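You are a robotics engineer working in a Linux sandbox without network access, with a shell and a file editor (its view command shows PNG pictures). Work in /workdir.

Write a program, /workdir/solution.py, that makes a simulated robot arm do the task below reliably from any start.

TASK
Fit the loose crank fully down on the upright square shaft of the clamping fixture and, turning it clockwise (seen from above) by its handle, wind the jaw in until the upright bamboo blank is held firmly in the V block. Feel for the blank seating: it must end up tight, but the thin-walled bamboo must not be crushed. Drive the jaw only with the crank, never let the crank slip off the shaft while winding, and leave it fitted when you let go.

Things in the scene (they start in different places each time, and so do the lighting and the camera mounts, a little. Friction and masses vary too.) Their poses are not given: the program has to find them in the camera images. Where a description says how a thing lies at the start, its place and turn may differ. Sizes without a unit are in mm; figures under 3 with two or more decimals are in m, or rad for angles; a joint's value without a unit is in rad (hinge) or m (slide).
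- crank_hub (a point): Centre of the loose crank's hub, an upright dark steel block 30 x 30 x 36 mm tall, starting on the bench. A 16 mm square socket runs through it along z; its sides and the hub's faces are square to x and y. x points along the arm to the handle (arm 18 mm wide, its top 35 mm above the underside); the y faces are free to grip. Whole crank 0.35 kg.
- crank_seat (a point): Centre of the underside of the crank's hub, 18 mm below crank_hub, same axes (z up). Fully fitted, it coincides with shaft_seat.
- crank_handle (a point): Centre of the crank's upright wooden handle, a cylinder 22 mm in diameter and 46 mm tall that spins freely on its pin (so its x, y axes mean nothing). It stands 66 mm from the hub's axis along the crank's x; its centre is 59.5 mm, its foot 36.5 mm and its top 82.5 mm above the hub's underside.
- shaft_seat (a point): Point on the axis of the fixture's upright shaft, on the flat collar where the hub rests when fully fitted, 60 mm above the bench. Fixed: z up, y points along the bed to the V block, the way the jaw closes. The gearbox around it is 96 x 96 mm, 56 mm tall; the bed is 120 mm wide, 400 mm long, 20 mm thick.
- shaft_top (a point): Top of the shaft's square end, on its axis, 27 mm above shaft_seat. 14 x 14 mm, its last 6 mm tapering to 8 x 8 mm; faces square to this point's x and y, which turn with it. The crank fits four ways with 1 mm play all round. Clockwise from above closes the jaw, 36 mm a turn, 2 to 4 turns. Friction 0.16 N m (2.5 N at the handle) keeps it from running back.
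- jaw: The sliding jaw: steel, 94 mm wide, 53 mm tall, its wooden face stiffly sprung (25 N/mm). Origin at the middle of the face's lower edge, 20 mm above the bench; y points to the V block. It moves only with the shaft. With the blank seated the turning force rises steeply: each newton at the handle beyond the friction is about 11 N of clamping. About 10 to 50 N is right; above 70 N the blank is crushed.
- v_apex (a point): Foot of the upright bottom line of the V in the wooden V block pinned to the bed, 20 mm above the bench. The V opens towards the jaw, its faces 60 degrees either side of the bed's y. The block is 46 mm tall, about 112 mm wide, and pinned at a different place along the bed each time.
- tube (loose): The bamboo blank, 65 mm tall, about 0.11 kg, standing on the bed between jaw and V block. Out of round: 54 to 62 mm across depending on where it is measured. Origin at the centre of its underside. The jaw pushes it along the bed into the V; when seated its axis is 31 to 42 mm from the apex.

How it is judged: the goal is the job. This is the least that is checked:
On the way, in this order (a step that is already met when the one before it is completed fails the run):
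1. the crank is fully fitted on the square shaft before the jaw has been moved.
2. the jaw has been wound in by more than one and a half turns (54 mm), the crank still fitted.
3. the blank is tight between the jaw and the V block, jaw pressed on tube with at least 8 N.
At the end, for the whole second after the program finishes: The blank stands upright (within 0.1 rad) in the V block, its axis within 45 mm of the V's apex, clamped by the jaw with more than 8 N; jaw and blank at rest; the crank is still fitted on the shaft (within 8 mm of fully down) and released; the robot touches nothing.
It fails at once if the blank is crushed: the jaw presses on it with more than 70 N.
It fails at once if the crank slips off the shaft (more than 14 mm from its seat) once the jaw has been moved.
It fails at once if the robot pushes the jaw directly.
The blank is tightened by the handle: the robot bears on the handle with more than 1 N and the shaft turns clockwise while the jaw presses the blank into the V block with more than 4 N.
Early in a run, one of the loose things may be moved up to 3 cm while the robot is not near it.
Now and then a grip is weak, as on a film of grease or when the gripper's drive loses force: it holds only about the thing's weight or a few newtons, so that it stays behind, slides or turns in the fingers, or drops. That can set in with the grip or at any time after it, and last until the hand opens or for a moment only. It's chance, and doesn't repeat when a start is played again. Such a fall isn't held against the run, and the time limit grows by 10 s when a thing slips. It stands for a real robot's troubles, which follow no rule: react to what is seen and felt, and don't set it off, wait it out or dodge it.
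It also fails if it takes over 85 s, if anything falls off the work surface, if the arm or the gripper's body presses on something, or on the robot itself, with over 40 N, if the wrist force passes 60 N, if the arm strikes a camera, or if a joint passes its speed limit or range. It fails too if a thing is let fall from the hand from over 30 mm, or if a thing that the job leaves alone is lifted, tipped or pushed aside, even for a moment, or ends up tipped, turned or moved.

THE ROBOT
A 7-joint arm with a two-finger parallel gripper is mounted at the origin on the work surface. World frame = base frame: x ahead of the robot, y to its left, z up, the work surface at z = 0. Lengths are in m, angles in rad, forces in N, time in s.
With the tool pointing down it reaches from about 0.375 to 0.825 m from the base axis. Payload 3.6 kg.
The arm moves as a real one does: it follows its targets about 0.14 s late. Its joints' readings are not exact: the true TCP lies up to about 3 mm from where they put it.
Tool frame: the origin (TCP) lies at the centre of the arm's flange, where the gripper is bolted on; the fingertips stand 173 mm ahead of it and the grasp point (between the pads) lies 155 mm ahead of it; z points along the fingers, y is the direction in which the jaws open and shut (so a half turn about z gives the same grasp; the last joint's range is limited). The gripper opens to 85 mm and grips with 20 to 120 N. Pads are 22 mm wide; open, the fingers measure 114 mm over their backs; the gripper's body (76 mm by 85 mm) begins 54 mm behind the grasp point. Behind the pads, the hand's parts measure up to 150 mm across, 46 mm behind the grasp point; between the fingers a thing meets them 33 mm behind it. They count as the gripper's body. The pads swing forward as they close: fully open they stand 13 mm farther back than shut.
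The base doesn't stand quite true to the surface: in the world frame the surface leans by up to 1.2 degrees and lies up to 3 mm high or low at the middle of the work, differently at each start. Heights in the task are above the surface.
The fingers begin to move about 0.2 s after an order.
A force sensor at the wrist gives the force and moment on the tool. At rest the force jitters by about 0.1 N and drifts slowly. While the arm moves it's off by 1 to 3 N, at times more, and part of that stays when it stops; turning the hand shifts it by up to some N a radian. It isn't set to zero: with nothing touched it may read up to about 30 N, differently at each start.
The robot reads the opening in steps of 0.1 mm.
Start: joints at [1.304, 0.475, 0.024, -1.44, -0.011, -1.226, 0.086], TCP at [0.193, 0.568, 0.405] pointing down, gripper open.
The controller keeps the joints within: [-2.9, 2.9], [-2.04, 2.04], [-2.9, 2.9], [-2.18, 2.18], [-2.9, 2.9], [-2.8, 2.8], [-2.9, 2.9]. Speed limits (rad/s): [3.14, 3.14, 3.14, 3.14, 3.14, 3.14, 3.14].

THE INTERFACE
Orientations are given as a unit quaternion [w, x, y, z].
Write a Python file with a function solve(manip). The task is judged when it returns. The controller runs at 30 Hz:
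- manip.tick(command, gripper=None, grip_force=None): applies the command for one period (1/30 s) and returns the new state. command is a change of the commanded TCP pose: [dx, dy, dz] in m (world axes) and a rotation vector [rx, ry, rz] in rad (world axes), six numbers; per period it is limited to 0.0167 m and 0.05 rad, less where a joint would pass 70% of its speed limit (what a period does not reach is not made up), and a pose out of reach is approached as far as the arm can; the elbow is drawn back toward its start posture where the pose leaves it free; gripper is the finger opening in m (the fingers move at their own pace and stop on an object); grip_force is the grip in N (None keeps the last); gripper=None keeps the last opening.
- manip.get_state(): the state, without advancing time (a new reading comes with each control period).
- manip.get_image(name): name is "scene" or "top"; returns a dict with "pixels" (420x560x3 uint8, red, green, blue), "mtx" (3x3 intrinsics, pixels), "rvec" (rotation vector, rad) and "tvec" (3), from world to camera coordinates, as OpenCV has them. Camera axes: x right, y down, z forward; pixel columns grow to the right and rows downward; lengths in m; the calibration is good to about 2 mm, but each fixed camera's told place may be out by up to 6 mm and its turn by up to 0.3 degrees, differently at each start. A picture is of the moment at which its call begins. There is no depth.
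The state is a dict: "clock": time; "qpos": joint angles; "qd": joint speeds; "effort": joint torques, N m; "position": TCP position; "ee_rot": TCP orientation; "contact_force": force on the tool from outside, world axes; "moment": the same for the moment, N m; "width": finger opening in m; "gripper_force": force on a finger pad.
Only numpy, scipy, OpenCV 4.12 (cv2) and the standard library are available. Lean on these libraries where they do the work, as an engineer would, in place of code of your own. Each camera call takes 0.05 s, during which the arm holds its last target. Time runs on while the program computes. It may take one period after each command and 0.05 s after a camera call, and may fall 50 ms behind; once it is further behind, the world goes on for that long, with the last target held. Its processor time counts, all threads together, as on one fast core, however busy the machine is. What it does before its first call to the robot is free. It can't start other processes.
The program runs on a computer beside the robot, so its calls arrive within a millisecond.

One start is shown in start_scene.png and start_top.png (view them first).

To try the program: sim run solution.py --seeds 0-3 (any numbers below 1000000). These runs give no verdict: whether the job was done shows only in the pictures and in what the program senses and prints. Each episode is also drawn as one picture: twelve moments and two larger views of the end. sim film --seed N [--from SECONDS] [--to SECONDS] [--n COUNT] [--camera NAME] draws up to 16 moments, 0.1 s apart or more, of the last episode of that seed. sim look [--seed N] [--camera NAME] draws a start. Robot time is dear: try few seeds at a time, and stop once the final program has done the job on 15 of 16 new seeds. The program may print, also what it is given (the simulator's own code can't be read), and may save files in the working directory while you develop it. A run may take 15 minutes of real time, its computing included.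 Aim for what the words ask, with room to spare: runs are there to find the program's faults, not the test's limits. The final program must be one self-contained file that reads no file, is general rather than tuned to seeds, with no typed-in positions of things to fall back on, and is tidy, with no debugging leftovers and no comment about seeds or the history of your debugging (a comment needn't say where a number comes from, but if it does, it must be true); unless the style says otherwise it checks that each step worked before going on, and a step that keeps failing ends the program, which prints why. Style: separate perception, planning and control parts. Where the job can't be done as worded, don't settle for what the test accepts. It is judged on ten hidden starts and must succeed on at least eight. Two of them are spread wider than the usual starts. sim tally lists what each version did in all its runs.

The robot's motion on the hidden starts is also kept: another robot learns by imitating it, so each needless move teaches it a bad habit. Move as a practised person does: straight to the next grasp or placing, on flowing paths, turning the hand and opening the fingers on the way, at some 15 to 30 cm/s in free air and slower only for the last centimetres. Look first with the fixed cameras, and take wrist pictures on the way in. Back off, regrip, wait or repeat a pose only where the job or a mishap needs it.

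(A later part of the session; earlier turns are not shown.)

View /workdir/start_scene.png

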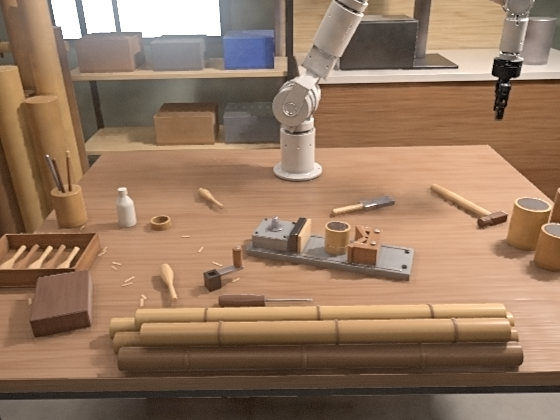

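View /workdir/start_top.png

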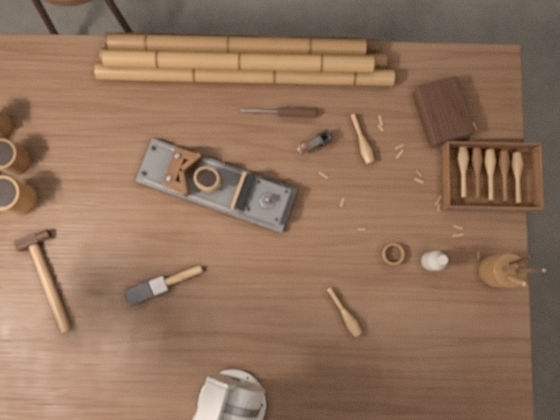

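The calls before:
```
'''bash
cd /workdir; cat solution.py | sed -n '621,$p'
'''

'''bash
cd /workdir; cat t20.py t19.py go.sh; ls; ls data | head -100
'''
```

```text
        if quality < self.GOOD_FIT:
            return False
        self.note_crank(above[2], 1, [(top, above), (scene, aside)])
        return True

    def search_crank(self, top, scene, allowed):
        """Finds the crank on the bench in whichever way it rests; False if it is not there."""
        hub = spot_hub(top, allowed)
        tries = [np.r_[hub, turn] for turn in np.arange(30) * np.pi / 15]
        found = []
        for rest in RESTS:
            for start in seek_crank(top, partial(self.rest_pose, rest), tries, self.FLAT, 4)[:3]:
                above, top_quality = self.fit_resting(top, rest, [start])
                aside, scene_quality = self.fit_resting(scene, rest, [above])
                pose = self.rest_pose(rest, (above + aside) / 2)
                score = likeness(top, pose) + likeness(scene, pose) + 100 * (top_quality + scene_quality)
                found.append((score, rest, above))
        _, self.rest, place = max(found, key=lambda candidate: candidate[0])
        return self.confirm_crank(top, scene, place)

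    def search_near(self, point):
        def allowed(xy):
            return self.on_open_bench(xy) & (np.linalg.norm(xy - point[:2], axis=-1) < 0.2)

        return self.search_crank(self.look("top"), self.look("scene"), allowed)

    def follow_crank(self, hand):
        """Looks again, with the hand just above it, for a crank that may have been shifted."""
        scene = self.look("scene")
        self.sight_hand(scene, hand)
        before, known = self.crank_view, self.survey.value[self.crank_name]
        before.camera = scene.camera
        shift = Sketch(before, crank_solids(before, self.crank), 3).track(scene, 20)
        start = known + np.r_[scene.displacement(self.crank.p, self.FLAT, shift), 0]
        place, quality = self.fit_resting(scene, self.rest, [start])
        if quality < self.GOOD_FIT or abs(place[2] - known[2]) > 0.12:
            return False
        self.note_crank(known[2], 0.015, [(scene, place)])
        return True

    def sight_hand(self, view, hand):
        """Corrects the camera by where it sees the wrist."""
        axes = view.camera.R.T[:2]

        def model(x):
            return [(solid, Pose(hand.p + x @ axes, hand.R)) for solid in WRIST]

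        mark = hand.apply(WRIST_MARK)
        start = view.displacement(mark, axes, Sketch(view, model(np.zeros(2)), 3).seek(10))
        offset, quality = Sketch(view, model(start)).fit(model, start, (0.001, 0.001), (1.0, 0.6, 0.6))
        if quality > 0.45:
            self.survey.sight(view, lambda value: mark, view.project(mark + offset @ axes), 0.25)
            self.update(view)

    def check_grip(self, hand, hand_at_pick, firm):
        """How the crank sits in the hand (see held_pose), or None if it cannot be made out."""
        survey, name, rest = self.survey, self.crank_name, RESTS[self.rest]

        def as_picked(value):
            x, _, z = hand_at_pick.local(survey.frame(name, value).carry(rest).apply(HUB_MIDDLE))
            return np.array([x, z, 0])

        scene = self.look("scene")
        self.sight_hand(scene, hand)
        pose_of = partial(held_pose, hand)
        tries = [as_picked(survey.value) + (0, 0, pitch) for pitch in (0, 0.2, 0.4, 0.6, 0.8, 1.0, 1.3)]
        starts = tries[:1] + seek_crank(scene, pose_of, tries, hand.R.T[::2], 8)[:1]
        grip, quality = fit_crank(scene, pose_of, starts, hand=hand, backdrop=self.backdrop)
        if quality < self.GOOD_FIT:
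            return None
        if firm and self.rest == "upright" and np.all(np.abs(grip - tries[0]) < (0.012, 0.006, 0.08)):
            # If it has not slipped, it shows where it really stood, which fixes the scene camera's range.
            survey.sight(scene, lambda value: pose_of(as_picked(value)).apply(HUB_MIDDLE),
                         scene.project(pose_of(grip).apply(HUB_MIDDLE)), 0.25)
            self.update()
        return grip

    def crank_on_shaft(self, turn, spread):
        """Height above the seat and turn of the crank on the shaft, or None if it is not there."""
        scene, seat = self.look("scene"), self.seat
        axes = np.array([scene.camera.R[:, 0], seat.R[:, 2]])

        def pose_of(x):
            return Pose(seat.p + x[:2] @ axes, seat.R @ rotation([0, 0, x[2] - seat.yaw]))

        tries = [(0, 0.008, turn + t) for t in np.linspace(-spread, spread, 1 + 2 * round(spread / 0.12))]
        starts = seek_crank(scene, pose_of, tries, axes, 7)[:4] + [(0, 0, turn)]
        x, quality = fit_crank(scene, pose_of, starts)
        there = quality > self.GOOD_FIT and likeness(scene, pose_of(x)) > 0
        return x[1:] if there and abs(x[0]) < 0.006 else None


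# ================================================================ planning
# A goal of the hand is six numbers: the grasp point, a lean about world x and y, and the turn.

TICK = 1 / 30
UP = np.array([0, 0, 1.0, 0, 0, 0])
HUB_GRASP = upright(0.002, 0, 0.027)    # the hand in the crank's frame
HIGH_GRASP = upright(0.002, 0, 0.041)   # keeps the fingertips above things next to the hub
HANDLE_GRASP_HEIGHT = 0.063


def goal_pose(goal):
    return Pose(goal[:3], rotation([goal[3], goal[4], 0]) @ rotation([0, 0, goal[5]]))


def goal_of(pose, near_turn):
    """The goal for a pose, its turn counted the short way from near_turn."""
    lean = np.cross([0, 0, 1], pose.R[:, 2]) / np.sinc(np.arccos(min(pose.R[2, 2], 1)) / np.pi)
    turn = Pose(pose.p, rotation(-lean) @ pose.R).yaw
    return np.r_[pose.p, lean[:2], near_turn + wrap(turn - near_turn)]


def plan_path(points, speed=0.28, start_speed=0.0, end_speed=0.0):
    """One goal per tick along the Bezier curve of these goals, with limited acceleration."""
    acceleration, metres_per_radian = 0.7, 0.21
    goals = BPoly(np.array(points)[:, None, :], [0, 1])(np.linspace(0, 1, 200))
    moves = np.diff(goals, axis=0)
    lengths = np.maximum(np.linalg.norm(moves[:, :3], axis=1),
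                         metres_per_radian * np.linalg.norm(moves[:, 3:], axis=1)) + 1e-9
    along = np.r_[0, np.cumsum(lengths)]
    bend = np.linalg.norm(np.diff(moves[:, :3] / lengths[:, None], axis=0), axis=1) / lengths[1:]
    limits = np.r_[start_speed, np.minimum(speed, np.sqrt(acceleration / (bend + 1e-9))), end_speed]
    speeds = np.sqrt((limits ** 2 + 2 * acceleration * np.abs(along - along[:, None])).min(axis=1))
    times = np.r_[0, np.cumsum(2 * lengths / (speeds[1:] + speeds[:-1]))]
    ticks = np.linspace(0, times[-1], int(np.ceil(times[-1] / TICK)) + 1)[1:]
    return np.stack([np.interp(ticks, times, column) for column in goals.T], axis=1)


def plan_reach(start, end, end_speed):
    """A sweep that keeps clear of the robot's base and comes down on the end from above."""
    if np.linalg.norm(end[:2] - start[:2]) < 0.12:
        return plan_path([start, np.r_[start[:2], end[2] + 0.01, start[3:]], end])
    middle = (2 * start + end) / 3
    middle[:2] *= max(1, 0.56 / np.linalg.norm(middle[:2]))
    middle[2:] = np.r_[max(start[2] - 0.03, end[2] + 0.08), (start[3:] + end[3:]) / 2]
    return plan_path([start, middle, end + 0.08 * UP, end], 0.3, 0, end_speed)


def plan_descent(start, grasp):
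    """Down to a grasp, in line with it and slow before the fingertips pass the thing's top."""
    near = grasp + 0.028 * UP
    return np.r_[plan_path([start, grasp + 0.055 * UP, grasp + 0.05 * UP, near], 0.16, 0.04, 0.06),
                 plan_path([near, grasp], 0.06, 0.06)]


def plan_carry(start, end):
    """Up off the bench, across, and down from above."""
    top = np.r_[start[:2], end[2] + 0.01, (start[3:] + end[3:]) / 2]
    return plan_path([start, start + 0.07 * UP, top, end + 0.035 * UP, end])


def wrist_strain(tool_turn, point):
    """How far a turn of the tool at this point would take the last joint beyond its easy range."""
    return max(abs(tool_turn - bearing(point)) - 2.55, 0)


def choose_turns(tool_turn, crank, seat, viewpoint):
    """The tool's turn for gripping the hub, and the further turn that squares the crank with the shaft.

    Least turning wins, among the fits in which the scene camera sees both hub and handle."""
    def cost(option):
        grip, carry = option
        aspect = abs(wrap(crank.yaw + carry - bearing(viewpoint - seat.p)))
        hidden = max(abs(aspect - 1.28) - 0.55, 0)
        strain = wrist_strain(grip, crank.p) + wrist_strain(grip + carry, seat.p)
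        return 0.3 * abs(grip - tool_turn) + abs(carry) + 15 * hidden + 100 * strain

    return min(((wrap(crank.yaw, np.pi) + i * np.pi, wrap(seat.yaw - crank.yaw, np.pi / 2) + k * np.pi / 2)
                for i in (-1, 0, 1) for k in range(-3, 4)), key=cost)


def pad_turn(turn, point):
    """Of the tool's two turns for the same grasp, the one that is easier on the last joint."""
    return bearing(point) + wrap(turn - bearing(point), np.pi)


def plan_righting(crank, spot):
    """Goals for a crank that lies on its side: take the hub, lay it down, take the handle, stand it up.

    It is laid at the spot with its handle across the arm's reach, where the hand can lean both ways."""
    axis, hub = bearing(crank.R[:, 2]), crank.apply(HUB_MIDDLE)
    swing = wrap(bearing(spot) + np.pi / 2 - axis, np.pi)
    take = np.r_[hub + (0, 0, 0.008), 0, 0, pad_turn(axis + np.pi / 2, hub)]
    to_handle = rotation([0, 0, swing]) @ crank.R @ ([CRANK_RADIUS, 0, HANDLE_HEIGHT + 0.002] - HUB_MIDDLE)
    lay = np.r_[spot[:2] - to_handle[:2] / 2, spot[2] + HUB_HALF + 0.009, 0, 0, take[5] + swing]
    lean = np.pi / 4 * heading(axis + swing + np.pi / 2)[:2]
    handle = np.r_[lay[:3] + to_handle, lean, pad_turn(axis + swing, spot)]
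    stand = np.r_[handle[:2], spot[2] + HANDLE_HEIGHT + 0.002, -lean, handle[5]]
    return take, lay, handle, stand


def search_spiral(along):
    """Moves per tick of a widening spiral, longer along the direction in which the aim is least sure."""
    angles = np.sqrt(np.linspace(0, 1, 170)) * 5 * np.pi
    ellipse = 0.00065 * angles[:, None] * np.c_[np.cos(angles), 0.75 * np.sin(angles)]
    return np.c_[np.diff(ellipse, axis=0) @ rotation([0, 0, along])[:2, :2].T, np.zeros((169, 4))]


def search_twist():
    """Moves per tick of a twist one way and then the other, wide enough to meet the square."""
    return np.outer(np.r_[np.full(50, 0.016), np.full(100, -0.016)], [0, 0, 0, 0, 0, 1])


def winding_speed(gap, rise, side_force):
    """Handle speed: brisk until the blank could be seating, creeping once the turning force rises."""
    cruise = np.interp(gap, [0.071, 0.081], [0.05, 0.17])
    unremarkable = np.interp(cruise, [0.05, 0.17], [0.6, 2.2])
    easing = min(np.interp(rise - unremarkable, [0, 1], [1, 0]), np.interp(side_force, [12, 22], [1, 0]))
    return 0.012 + (cruise - 0.012) * easing


# ================================================================ control

EMPTY_HAND = 0.024      # fingers closer than this have lost the hub


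def deadband(value, width):
    return value - np.clip(value, -width, width)


class Arm:
    """Moves the hand's frame (grasp point, z up) and keeps track of what it feels."""

    START = np.array([0.193, 0.568, 0.405])     # the TCP's target at the start
    GRASP_POINT = 0.155
    LAG = 0.14

    def __init__(self, manip):
        self.manip = manip
        self.half_turns = 0
        self.grip_force, self.weak_ticks = 0, 0
        self.forces = deque(maxlen=10)
        self.read(manip.get_state())
        self.sent = upright(*self.START, self.hand.yaw)
        self.goal = np.r_[self.START - (0, 0, self.GRASP_POINT), 0, 0, self.hand.yaw]
        self.history = deque([np.r_[self.clock, self.goal[:3]]], maxlen=10)
        self.trim, self.zero = np.zeros(3), self.force()

    def read(self, state):
        R = Rotation.from_quat(state["ee_rot"], scalar_first=True).as_matrix() @ np.diag([1, -1, -1])
        self.hand = Pose(state["position"] - self.GRASP_POINT * R[:, 2],
                         R @ rotation([0, 0, np.pi * self.half_turns]))
        self.clock, self.width = state["clock"], state["width"]
        self.forces.append(state["contact_force"])
        self.weak_ticks = self.weak_ticks + 1 if state["gripper_force"] < 0.7 * self.grip_force else 0

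    def relabel(self, half_turns):
        """The hand is symmetric: its frame is turned so that x can always point to the handle."""
        self.goal[5] += np.pi * (half_turns - self.half_turns)
        self.half_turns = half_turns
        self.read(self.manip.get_state())

    @property
    def tool_turn(self):
        return self.goal[5] - np.pi * self.half_turns

    @property
    def due(self):
        """Where the hand would be now if nothing held it back."""
        times, *axes = np.array(self.history).T
        return np.array([np.interp(self.clock - self.LAG, times, axis) for axis in axes])

    def force(self, ticks=1):
        return np.mean(list(self.forces)[-ticks:], axis=0)

    def step(self, goal=None, opening=None, grip_force=None):
        if goal is not None:
            self.goal = np.array(goal, float)
        R = goal_pose(np.r_[self.goal[:5], self.tool_turn]).R
        move = self.goal[:3] + self.trim + self.GRASP_POINT * R[:, 2] - self.sent.p
        turn = Rotation.from_matrix(R @ self.sent.R.T).as_rotvec()
        move *= min(1, 0.016 / (np.linalg.norm(move) + 1e-12))
        turn *= min(1, 0.049 / (np.linalg.norm(turn) + 1e-12))
        self.sent = Pose(self.sent.p + move, rotation(turn) @ self.sent.R)
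        self.read(self.manip.tick(np.r_[move, turn], gripper=opening, grip_force=grip_force))
        self.history.append(np.r_[self.clock, self.goal[:3]])

    def follow(self, path, until=None, opening=None):
        """Runs along a path in free air; returns False if until() cut it short."""
        for goal in path:
            slow = np.linalg.norm(goal[:3] - self.due) < 0.006
            self.step(goal, opening)
            if np.linalg.norm(self.due - self.hand.p) > 0.03:
                raise Failure("the arm cannot reach where it has to go")
            if slow:
                self.trim += 0.03 * np.clip(self.due - self.hand.p, -0.005, 0.005)
            if until and until():
                return False
        return True

    def settle(self, ticks=4, until=None):
        return self.follow([self.goal] * ticks, until)

    def descend(self, path, limit=7):
        """Follows a path down, but stops on meeting something; returns False if it did."""
        zero = self.force(8)
        if self.follow(path, lambda: self.force()[2] - zero[2] > limit):
            return True
        self.step(np.r_[self.hand.p + (0, 0, 0.001), self.goal[3:]])
        return False

    def rise(self, height, opening=None):
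        self.follow(plan_path([self.goal, self.goal + height * UP], 0.22), opening=opening)

    def close(self, force):
        """Closes the fingers, giving way to the thing between them; returns its width.

        The force sensor is zeroed just before they touch."""
        widths, free = [self.width], []
        self.step(opening=0.0, grip_force=force)
< truncated lines 312-362 >
...:2] += np.clip(1e-3 * deadband(push[:2], drag), -0.015, 0.015) * TICK
        goal[2] -= speed * TICK
        if push[2] > 2.5:
            goal[2] = max(goal[2], arm.due[2] + (push[2] - self.PRESS) / self.STIFFNESS)
        arm.step(goal)

    def press(self):
        """Goes down, steered by the taper, until the crank goes no further."""
        heights = []
        while len(heights) < 150 and self.height > -0.005 and self.holding:
            heights.append(self.height)
            patience = 3 if self.height < 0.003 else 12
            if len(heights) > patience and heights[-patience] - self.height < 3e-4 and self.push(3)[2] > 5:
                return
            self.step()

    def search(self, moves, until):
        for move in moves:
            if until() or not self.holding:
                break
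            self.step(move, 4.0)
        self.press()

    def run(self):
        """Returns whether the hub was felt to land on its seat."""
        self.press()
        stopped = self.height
        if stopped > SHAFT_LENGTH - 0.004:
            self.search(search_spiral(self.blind_direction),
                        lambda: self.height < stopped - 0.0025 or np.linalg.norm(self.push(2)[:2]) > 10)
        if self.height > self.ON_SQUARE:
            self.search(search_twist(), lambda: self.height < self.ON_SQUARE + 0.001)
        return abs(self.height) < 0.004 and self.push(3)[2] > 3


class Winder:
    """Leads the handle round the shaft, giving way to the crank's circle, and feels for the blank."""

    TIGHT = 2.6     # at the handle, beyond the friction: nearly 30 N of clamping
    GAPS = (0.048, 0.078)   # between jaw and apex when the blank can be seated

    def __init__(self, arm, seat, angle, gap):
        self.arm, self.centre, self.normal = arm, seat.p.copy(), seat.R[:, 2]
        self.angle = self.first_angle = angle
        self.first_gap, self.friction = gap, 2.5

    @property
    def gap(self):
        return self.first_gap - (self.first_angle - self.angle) * JAW_PER_RADIAN

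    def on_circle(self, angle, radius=CRANK_RADIUS):
        offset = radius * heading(angle)
        return self.centre + offset + (0, 0, HANDLE_GRASP_HEIGHT - offset @ self.normal)

    def idle_pull(self):
        """The turning force to expect here from friction and from the force sensor's offset."""
        angles, pulls = np.array(self.angles), np.array(self.pulls)
        terms = np.c_[np.ones(len(angles)), np.cos(angles), np.sin(angles)]
        earlier = (angles > self.angle + 0.4) & (angles < angles[0] - 0.3)
        known, prior = terms[earlier], np.array([self.friction, 0, 0])
        fit = prior + np.linalg.solve(known.T @ known + 8 * np.eye(3), known.T @ (pulls[earlier] - known @ prior))
        lately = (pulls - terms @ fit)[earlier & (angles < self.angle + 1.2)]
        if earlier.sum() > 60:
            self.friction = fit[0]
        return terms[-1] @ fit + (np.clip(np.median(lately), -0.6, 0.6) if len(lately) > 8 else 0)

    def wind(self):
        """Winds until the blank is tight."""
        arm = self.arm
        self.angles, self.pulls = [], []
        aim = self.angle + wrap(bearing(arm.hand.p - self.centre) - self.angle)
        lift = level = arm.goal[2] - self.on_circle(aim)[2]
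        speed, radius, tight_ticks = 0.0, CRANK_RADIUS, 0
        while tight_ticks < 7:
            if arm.width < 0.016 or arm.weak_ticks > 4:
                raise Mishap("the handle slipped in the fingers")
            self.angle += wrap(bearing(arm.hand.p - self.centre) - self.angle)
            force, outward = arm.force() - arm.zero, heading(self.angle)
            self.angles.append(self.angle)
            self.pulls.append(force @ heading(self.angle + np.pi / 2))
            rise = np.mean(self.pulls[-4:]) - self.idle_pull()
            if self.gap < self.GAPS[0]:
                raise Failure("the jaw is past where the blank should have seated")

            # Once tight, the handle is held still for a moment to see that the force stays.
            enough = self.TIGHT + np.interp(self.gap - self.GAPS[1], [0, 0.01], [0, 2.5])
            if rise > (enough - 0.8 if tight_ticks else enough):
                tight_ticks, speed = tight_ticks + 1, 0.0
            else:
                tight_ticks = 0
                speed += np.clip(winding_speed(self.gap, rise, abs(force @ outward)) - speed, -0.03, 0.014)
            aim -= speed * TICK / CRANK_RADIUS

            give = np.clip(deadband(force @ outward, 0.5), -25, 25) * TICK
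            self.centre += 5e-4 * give * outward
            radius = np.clip(radius + 1.5e-4 * give, CRANK_RADIUS - 0.002, CRANK_RADIUS + 0.002)
            lift = np.clip(lift + 2.5e-4 * (force[2] - 0.5) * TICK, level - 0.004, level + 0.003)
            arm.step(np.r_[self.on_circle(aim, radius) + (0, 0, lift), arm.goal[3:]])
        if self.gap > self.GAPS[1]:
            raise Mishap("the crank is stiff well before the blank can have seated")


class Job:
    """The task, step by step, with what to do when a step goes wrong."""

    HUB_OPENING, HANDLE_OPENING = 0.052, 0.046
    HUB_FORCE, HANDLE_FORCE = 70, 50
    LOOK_HEIGHT = 0.08
    MOST_LEAN = 0.4
    TRIES = 5

    def __init__(self, manip):
        self.eyes = Eyes(manip)
        self.arm = Arm(manip)

    def run(self):
        self.retry(self.fit_crank)
        try:
            self.retry(self.wind)
        finally:
            self.arm.open(self.HANDLE_OPENING)
            self.arm.rise(0.07)
        seen = self.eyes.crank_on_shaft(self.winder.angle, 0)
        if seen is None or seen[0] > 0.008:
            raise Failure("the blank is tight, but the crank is not seen fully down on the shaft")

    def retry(self, step):
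        for attempt in range(self.TRIES):
            try:
                return step(attempt)
            except Mishap as mishap:
                last = mishap
                print(f"{self.arm.clock:.1f} s: {mishap}")
        raise Failure(f"{self.TRIES} tries failed; in the last, {last}")

    # ---- getting the crank on the shaft

    def fit_crank(self, attempt):
        if attempt and self.recover_crank(thorough=attempt > 1):
            return
        self.pick_crank()
        self.insert(self.carry_crank())

    def pick_crank(self):
        arm, eyes = self.arm, self.eyes
        self.last_seen = eyes.crank.p
        turn, self.carry_turn = choose_turns(arm.tool_turn, eyes.crank, eyes.seat, eyes.viewpoint)
        arm.relabel(round((eyes.crank.yaw - turn) / np.pi))
        grasp = goal_of(eyes.crank.carry(HUB_GRASP), eyes.crank.yaw)
        arm.follow(plan_reach(arm.goal, grasp + self.LOOK_HEIGHT * UP, 0.05), opening=self.HUB_OPENING)
        if not eyes.follow_crank(arm.hand):
            raise Mishap("the crank is not as it was last seen")
        self.grip_hub(eyes.crank, HIGH_GRASP if eyes.hub_is_crowded() else HUB_GRASP)

    def grip_hub(self, crank, hold):
        arm = self.arm
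        if not arm.descend(plan_descent(arm.goal, goal_of(crank.carry(hold), arm.goal[5]))):
            hold = upright(hold.p[0], 0, crank.local(arm.goal[:3])[2])
            if hold.p[2] > HIGH_GRASP.p[2] + 0.004:
                raise Mishap("a finger landed on something")
        self.hold = hold
        if not 0.026 < arm.close(self.HUB_FORCE) < 0.0315:
            arm.open(self.HUB_OPENING)
            raise Mishap("the pads did not close flat on the hub")

    def carry_crank(self):
        """Brings the crank to just above the shaft; returns how it sits in the hand."""
        arm, eyes = self.arm, self.eyes
        picked = self.picked = arm.goal.copy()
        hand_at_pick, firm = arm.hand, True
        turn = picked[5] + self.carry_turn
        turn += wrap(eyes.seat.yaw - turn, np.pi / 2)
        hover = goal_of(self.on_shaft(turn, SHAFT_LENGTH + 0.012).carry(self.hold), turn)

        def slipping():
            nonlocal firm
            firm = firm and not arm.weak_ticks
            return arm.width < EMPTY_HAND or arm.weak_ticks > 4

        if not (arm.follow(plan_carry(picked, hover), slipping) and arm.settle(4, slipping)):
            self.put_back(0)
            raise Mishap("the crank slipped in the fingers")
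        grip = eyes.check_grip(arm.hand, hand_at_pick, firm)
        if grip is None or abs(grip[2]) > self.MOST_LEAN or grip[1] < -0.029:
            self.put_back(0 if grip is None else grip[2])
            raise Mishap("the crank does not sit well in the hand")
        return grip

    def on_shaft(self, turn, height):
        seat = self.eyes.seat
        return seat.carry(upright(0, 0, height, turn - seat.yaw))

    def put_back(self, pitch):
        """Sets the crank down where it came from, unless it has already left the fingers."""
        arm, picked = self.arm, self.picked

        def empty():
            return arm.width < EMPTY_HAND

        lean = np.clip(pitch, -self.MOST_LEAN, self.MOST_LEAN)
        down = goal_of(goal_pose(picked).carry(Pose(np.zeros(3), rotation([0, -lean, 0]))), picked[5])
        if not empty() and np.linalg.norm(arm.goal[:2] - down[:2]) > 0.03:
            over = np.r_[down[:2], max(arm.goal[2], down[2] + 0.06), down[3:]]
            arm.follow(plan_path([arm.goal, over, down + 0.06 * UP], 0.22), empty)
        if not empty():
            arm.descend(plan_path([arm.goal, down], 0.06))
            arm.settle(3)
        self.last_seen = arm.hand.p
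        arm.open(self.HUB_OPENING)

    def insert(self, grip):
        arm, eyes = self.arm, self.eyes
        if abs(grip[2]) < 0.04:     # within the socket's play
            grip = grip * (1, 1, 0)
        in_hand = held_pose(upright(0, 0, 0), grip)
        seat, turn = eyes.seat, arm.goal[5]
        seated = goal_of(self.on_shaft(turn, 0).carry(in_hand.inverse()), turn)
        fitter = Fitter(arm, seated, bearing(seat.p - eyes.viewpoint))
        landed = fitter.run()
        if fitter.height > Fitter.ON_SQUARE:
            arm.rise(0.025)
            self.put_back(grip[2])
            raise Mishap("the socket did not find the shaft")
        self.last_seen = arm.hand.p
        if landed:
            self.winder = Winder(arm, Pose(arm.hand.apply(in_hand.p), seat.R), arm.goal[5], eyes.gap)
        arm.open(self.HUB_OPENING)
        if not landed:
            raise Mishap("the hub was not felt to land on its seat")

    def recover_crank(self, thorough):
        """Finds the crank after a mishap and readies it for picking; True if it ends up fitted."""
        arm, eyes = self.arm, self.eyes
        if np.linalg.norm(self.last_seen[:2] - eyes.seat.p[:2]) < 0.04:
            arm.rise(self.LOOK_HEIGHT, self.HUB_OPENING)
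            seen = eyes.crank_on_shaft(arm.goal[5], 0.6)
            if seen is not None:
                height, turn = seen
                if height < 0.004:
                    self.winder = Winder(arm, eyes.seat, turn, eyes.gap)
                else:
                    self.grip_hub(self.on_shaft(turn, height), HUB_GRASP)
                    self.insert(np.r_[(HUB_MIDDLE - self.hold.p)[::2], 0])
                return True
        elif not thorough and np.linalg.norm(self.last_seen[:2] - eyes.crank.p[:2]) < 0.03:
            above = goal_of(eyes.crank.carry(HUB_GRASP), arm.goal[5]) + self.LOOK_HEIGHT * UP
            arm.follow(plan_reach(arm.goal, above, 0), opening=self.HUB_OPENING)
            if eyes.follow_crank(arm.hand):
                return False
        self.search_crank()
        if "side" in eyes.rest:
            self.right_crank()
            self.search_crank()
        if "side" in eyes.rest:
            raise Mishap("the crank fell over again")
        if eyes.crank.R[2, 2] < 0.8:
            raise Failure(f"the crank lies {eyes.rest}, and the hand cannot turn it over")
        return False

    def search_crank(self):
        """Takes the arm out of the top camera's way and searches around where the crank was last."""
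        arm = self.arm
        turn = bearing(self.last_seen) + 0.55
        aside = np.r_[0.55 * heading(turn)[:2], 0.2, 0, 0, arm.goal[5] + turn - bearing(arm.goal)]
        arm.follow(plan_path([arm.goal, np.r_[arm.goal[:2], 0.2, arm.goal[3:]], aside]), opening=self.HUB_OPENING)
        arm.settle()
        if not self.eyes.search_near(self.last_seen):
            raise Failure("the crank is not to be found on the bench")

    def right_crank(self):
        """Stands up a crank that lies on its side: held by the handle, the hub swings underneath."""
        arm, eyes = self.arm, self.eyes
        arm.relabel(0)
        take, lay, handle, stand = plan_righting(eyes.crank, eyes.free_spot(eyes.crank.p))
        self.last_seen = take[:3]
        self.grasp(take, 0.058, self.HUB_FORCE, 0.036)
        arm.follow(plan_path([arm.goal, take + 0.07 * UP, lay + 0.07 * UP, lay + 0.015 * UP], 0.2))
        self.last_seen = handle[:3]
        self.set_down(lay, 0.058)
        self.grasp(handle, self.HANDLE_OPENING, 100, 0.022)
        arm.follow(plan_path([arm.goal, handle + 0.105 * UP], 0.08))
        arm.follow(plan_path([arm.goal, stand + 0.07 * UP, stand + 0.06 * UP, stand + 0.015 * UP], 0.18))
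        self.set_down(stand, self.HANDLE_OPENING)
        away = arm.goal + np.r_[0.05 * arm.hand.R[:, 2], 0, 0, 0]
        arm.follow(plan_path([arm.goal, away, np.r_[away[:2], 0.17, 0, 0, away[5]]], 0.2))

    def grasp(self, goal, opening, force, width):
        arm = self.arm
        arm.follow(plan_reach(arm.goal, goal + self.LOOK_HEIGHT * UP, 0.04), opening=opening)
        if not (arm.descend(plan_descent(arm.goal, goal)) and abs(arm.close(force) - width) < 0.004):
            arm.open(opening)
            raise Mishap("the fallen crank could not be gripped")

    def set_down(self, goal, opening):
        self.arm.descend(plan_path([self.arm.goal, goal - 0.01 * UP], 0.025), 5)
        self.arm.open(opening)

    # ---- winding

    def wind(self, attempt):
        arm, winder = self.arm, self.winder
        if attempt:
            arm.step(np.r_[arm.hand.p, arm.goal[3:]])
            arm.open(self.HANDLE_OPENING)
            arm.rise(0.06)
            seen = self.eyes.crank_on_shaft(winder.angle + 0.2, 0.6)
            if seen is None:
                raise Failure("the crank is not seen on the shaft")
            winder.angle = seen[1]
        lean = goal_of(self.eyes.seat, 0)[3:5]
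        grasp = np.r_[winder.on_circle(winder.angle), lean, arm.goal[5]]
        if arm.goal[2] < grasp[2]:
            arm.follow(plan_path([arm.goal, np.r_[arm.goal[:2], grasp[2:]], grasp], 0.2))
        elif not arm.descend(plan_descent(arm.goal, grasp)):
            raise Mishap("a finger landed on the handle")
        arm.settle(2)
        if not 0.018 < arm.close(self.HANDLE_FORCE) < 0.025:
            raise Mishap("the pads did not close on the handle")
        winder.wind()


def solve(manip):
    try:
        Job(manip).run()
    except Failure as reason:
        print("Stopped:", reason)
    else:
        print("The blank is clamped and the crank is left fitted.")
```

```text
from rp import *
fs=S.find_screws;L=[]
def f(v,g,s): r=fs(v,g,s);L.append((v,r));return r
S.find_screws=f;ims=[]
for s in (8,11,33,36,60,65,67,70,76,83):
    d=pickle.load(open(f'data/s{s}.pkl','rb'));L.clear();Q.clear()
    try: e=Eyes(M([d['top'][0],d['scene'][0]]))
    except Failure as x: print(s,x);continue
    F=e.survey.frame('fixture');row=[]
    print(s,e.survey.value['fixture'],spot_fixture(L[0][0])-e.survey.value['fixture'],Q)
    for v,r in L[-2:]:
        P=v.project(F.apply(SCREWS),e.survey.camera(v));print('    ',(r-P).round(1).tolist())
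        row+=[cv2.resize(cv2.getRectSubPix(v.pixels,(17,17),tuple(p)),None,fx=8,fy=8,interpolation=cv2.INTER_CUBIC) for p in P]
    ims.append(np.hstack(row))
cv2.imwrite('z.png',np.vstack(ims)[...,::-1].clip(0,255).astype(np.uint8))
from rp import *
d=pickle.load(open('data/s3.pkl','rb'))['top'][0];ims=[]
sp=S.search_plan;sc=[]
def f(*a,**k): r=sp(*a,**k);sc.append(r[0]);return r
S.search_plan=f;out=[]
for s in range(84):
    im=dict(d,pixels=cv2.imread(f'looks/top_{s}.png')[...,::-1].copy());v=View('top',im)
    e=Eyes.__new__(Eyes);e.survey=Survey();e.survey.unknown('fixture',spot_fixture(v),[1,1,1]);fs=sc[-1]
    scr=find_screws(v,[e.survey.on_bench(e.survey.value['fixture']+(0,0,t)) for t in np.arange(-.08,.08,.008)],8)
    e.survey.sight(v,lambda x:e.survey.frame('fixture',x).apply(SCREWS),scr,.3);e.update(v)
    p=spot_crank(v,e.on_open_bench);x,q=e.fit_resting(v,'upright',[p]);F=e.survey.value['fixture']
    out.append([s,fs,np.isfinite(scr[:,0]).sum(),sc[-1],q,x[2]-p[2],measure_gap(v,e.survey.frame('fixture')),np.hypot(*F[:2]),wrap(F[2]),np.hypot(*x[:2]),x[1]])
    u=v.project(np.r_[x[:2],.036]);t=cv2.resize(cv2.getRectSubPix(v.pixels,(80,80),tuple(u)),None,fx=1.6,fy=1.6)
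    w=(v.project(upright(*x[:2],0,x[2]).apply([.066,0,.035]))-u)*1.6+64;cv2.line(t,(64,64),tuple(int(a) for a in w),(0,255,0));ims.append(t)
o=np.array(out);print(o.min(0));print(o.max(0));print(o[(o[:,2]<5)|(o[:,4]<.62)|(abs(o[:,5])>.15)])
cv2.imwrite('z.png',np.vstack([np.hstack(ims[i:i+12]) for i in range(0,84,12)])[...,::-1].clip(0,255).astype(np.uint8))
cat solution.py spy.py $2 log.py > dev.py; sim run dev.py --seeds $1 | grep -v 'printed:' | sed 's/(forces smoothed[^)]*)//'
a.png
b.png
c.png
cal.py
cap.log
cap.py
ctl.py
d.png
data
dev.py
exp1.py
go.sh
h_aim.py
h_drop.py
h_twist.py
log.py
looks
m_scene.png
m_top.png
names.py
perc.py
pics
pl.py
pw.py
rp.py
short.py
solution.py
spy.py
start_scene.png
start_top.png
t1.py
t10.py
t11.py
t12.py
t13.py
t14.py
t15.py
t16.py
t17.py
t18.py
t19.py
t2.py
t20.py
t3.py
t4.py
t5.py
t6.py
t7.py
t8.py
t9.py
z.png
z2.png
zz.py
a_306813.pkl
a_7f53a3.pkl
a_bb1556.pkl
b0.pkl
b1.pkl
b10.pkl
b11.pkl
b12.pkl
b13.pkl
b2.pkl
b3.pkl
b4.pkl
b5.pkl
b6.pkl
b7.pkl
b8.pkl
b9.pkl
c_1468ce.npy
c_1468ce.pkl
c_32e0df.npy
c_32e0df.pkl
c_4d69ae.npy
c_4d69ae.pkl
c_a1a009.npy
c_a1a009.pkl
c_bc5794.npy
c_bc5794.pkl
c_c71c48.npy
c_c71c48.pkl
d_07a8b1.pkl
d_38bf99.pkl
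d_bbcd4a.pkl
d_c1c696.pkl
d_c508ad.pkl
d_e86a84.pkl
e0.pkl
e1.pkl
e_15.pkl
e_17.pkl
f22.pkl
run_025d54.npy
run_025d54.pkl
run_07a8b1.npy
run_07a8b1.pkl
run_1468ce.npy
run_1468ce.pkl
run_166825.npy
run_166825.pkl
run_2d6125.npy
run_2d6125.pkl
run_306813.npy
run_306813.pkl
run_32e0df.npy
run_32e0df.pkl
run_38bf99.npy
run_38bf99.pkl
run_4d69ae.npy
run_4d69ae.pkl
run_68e1c6.npy
run_68e1c6.pkl
run_695f6e.npy
run_695f6e.pkl
run_7671e1.npy
run_7671e1.pkl
run_7f53a3.npy
run_7f53a3.pkl
run_7fbc7f.npy
run_7fbc7f.pkl
run_85cdb2.npy
run_85cdb2.pkl
run_95a2bf.npy
run_95a2bf.pkl
run_a1a009.npy
run_a1a009.pkl
run_bb1556.npy
run_bb1556.pkl
run_bbcd4a.npy
run_bbcd4a.pkl
run_bc5794.npy
run_bc5794.pkl
run_c1c696.npy
run_c1c696.pkl
run_c508ad.npy
run_c508ad.pkl
run_c71c48.npy
run_c71c48.pkl
run_cf828a.npy
run_cf828a.pkl
run_e86a84.npy
run_e86a84.pkl
run_f72ebf.npy
run_f72ebf.pkl
s0.pkl
s1.pkl
s10.pkl
s11.pkl
s2.pkl
s3.pkl
s33.pkl
s36.pkl
```

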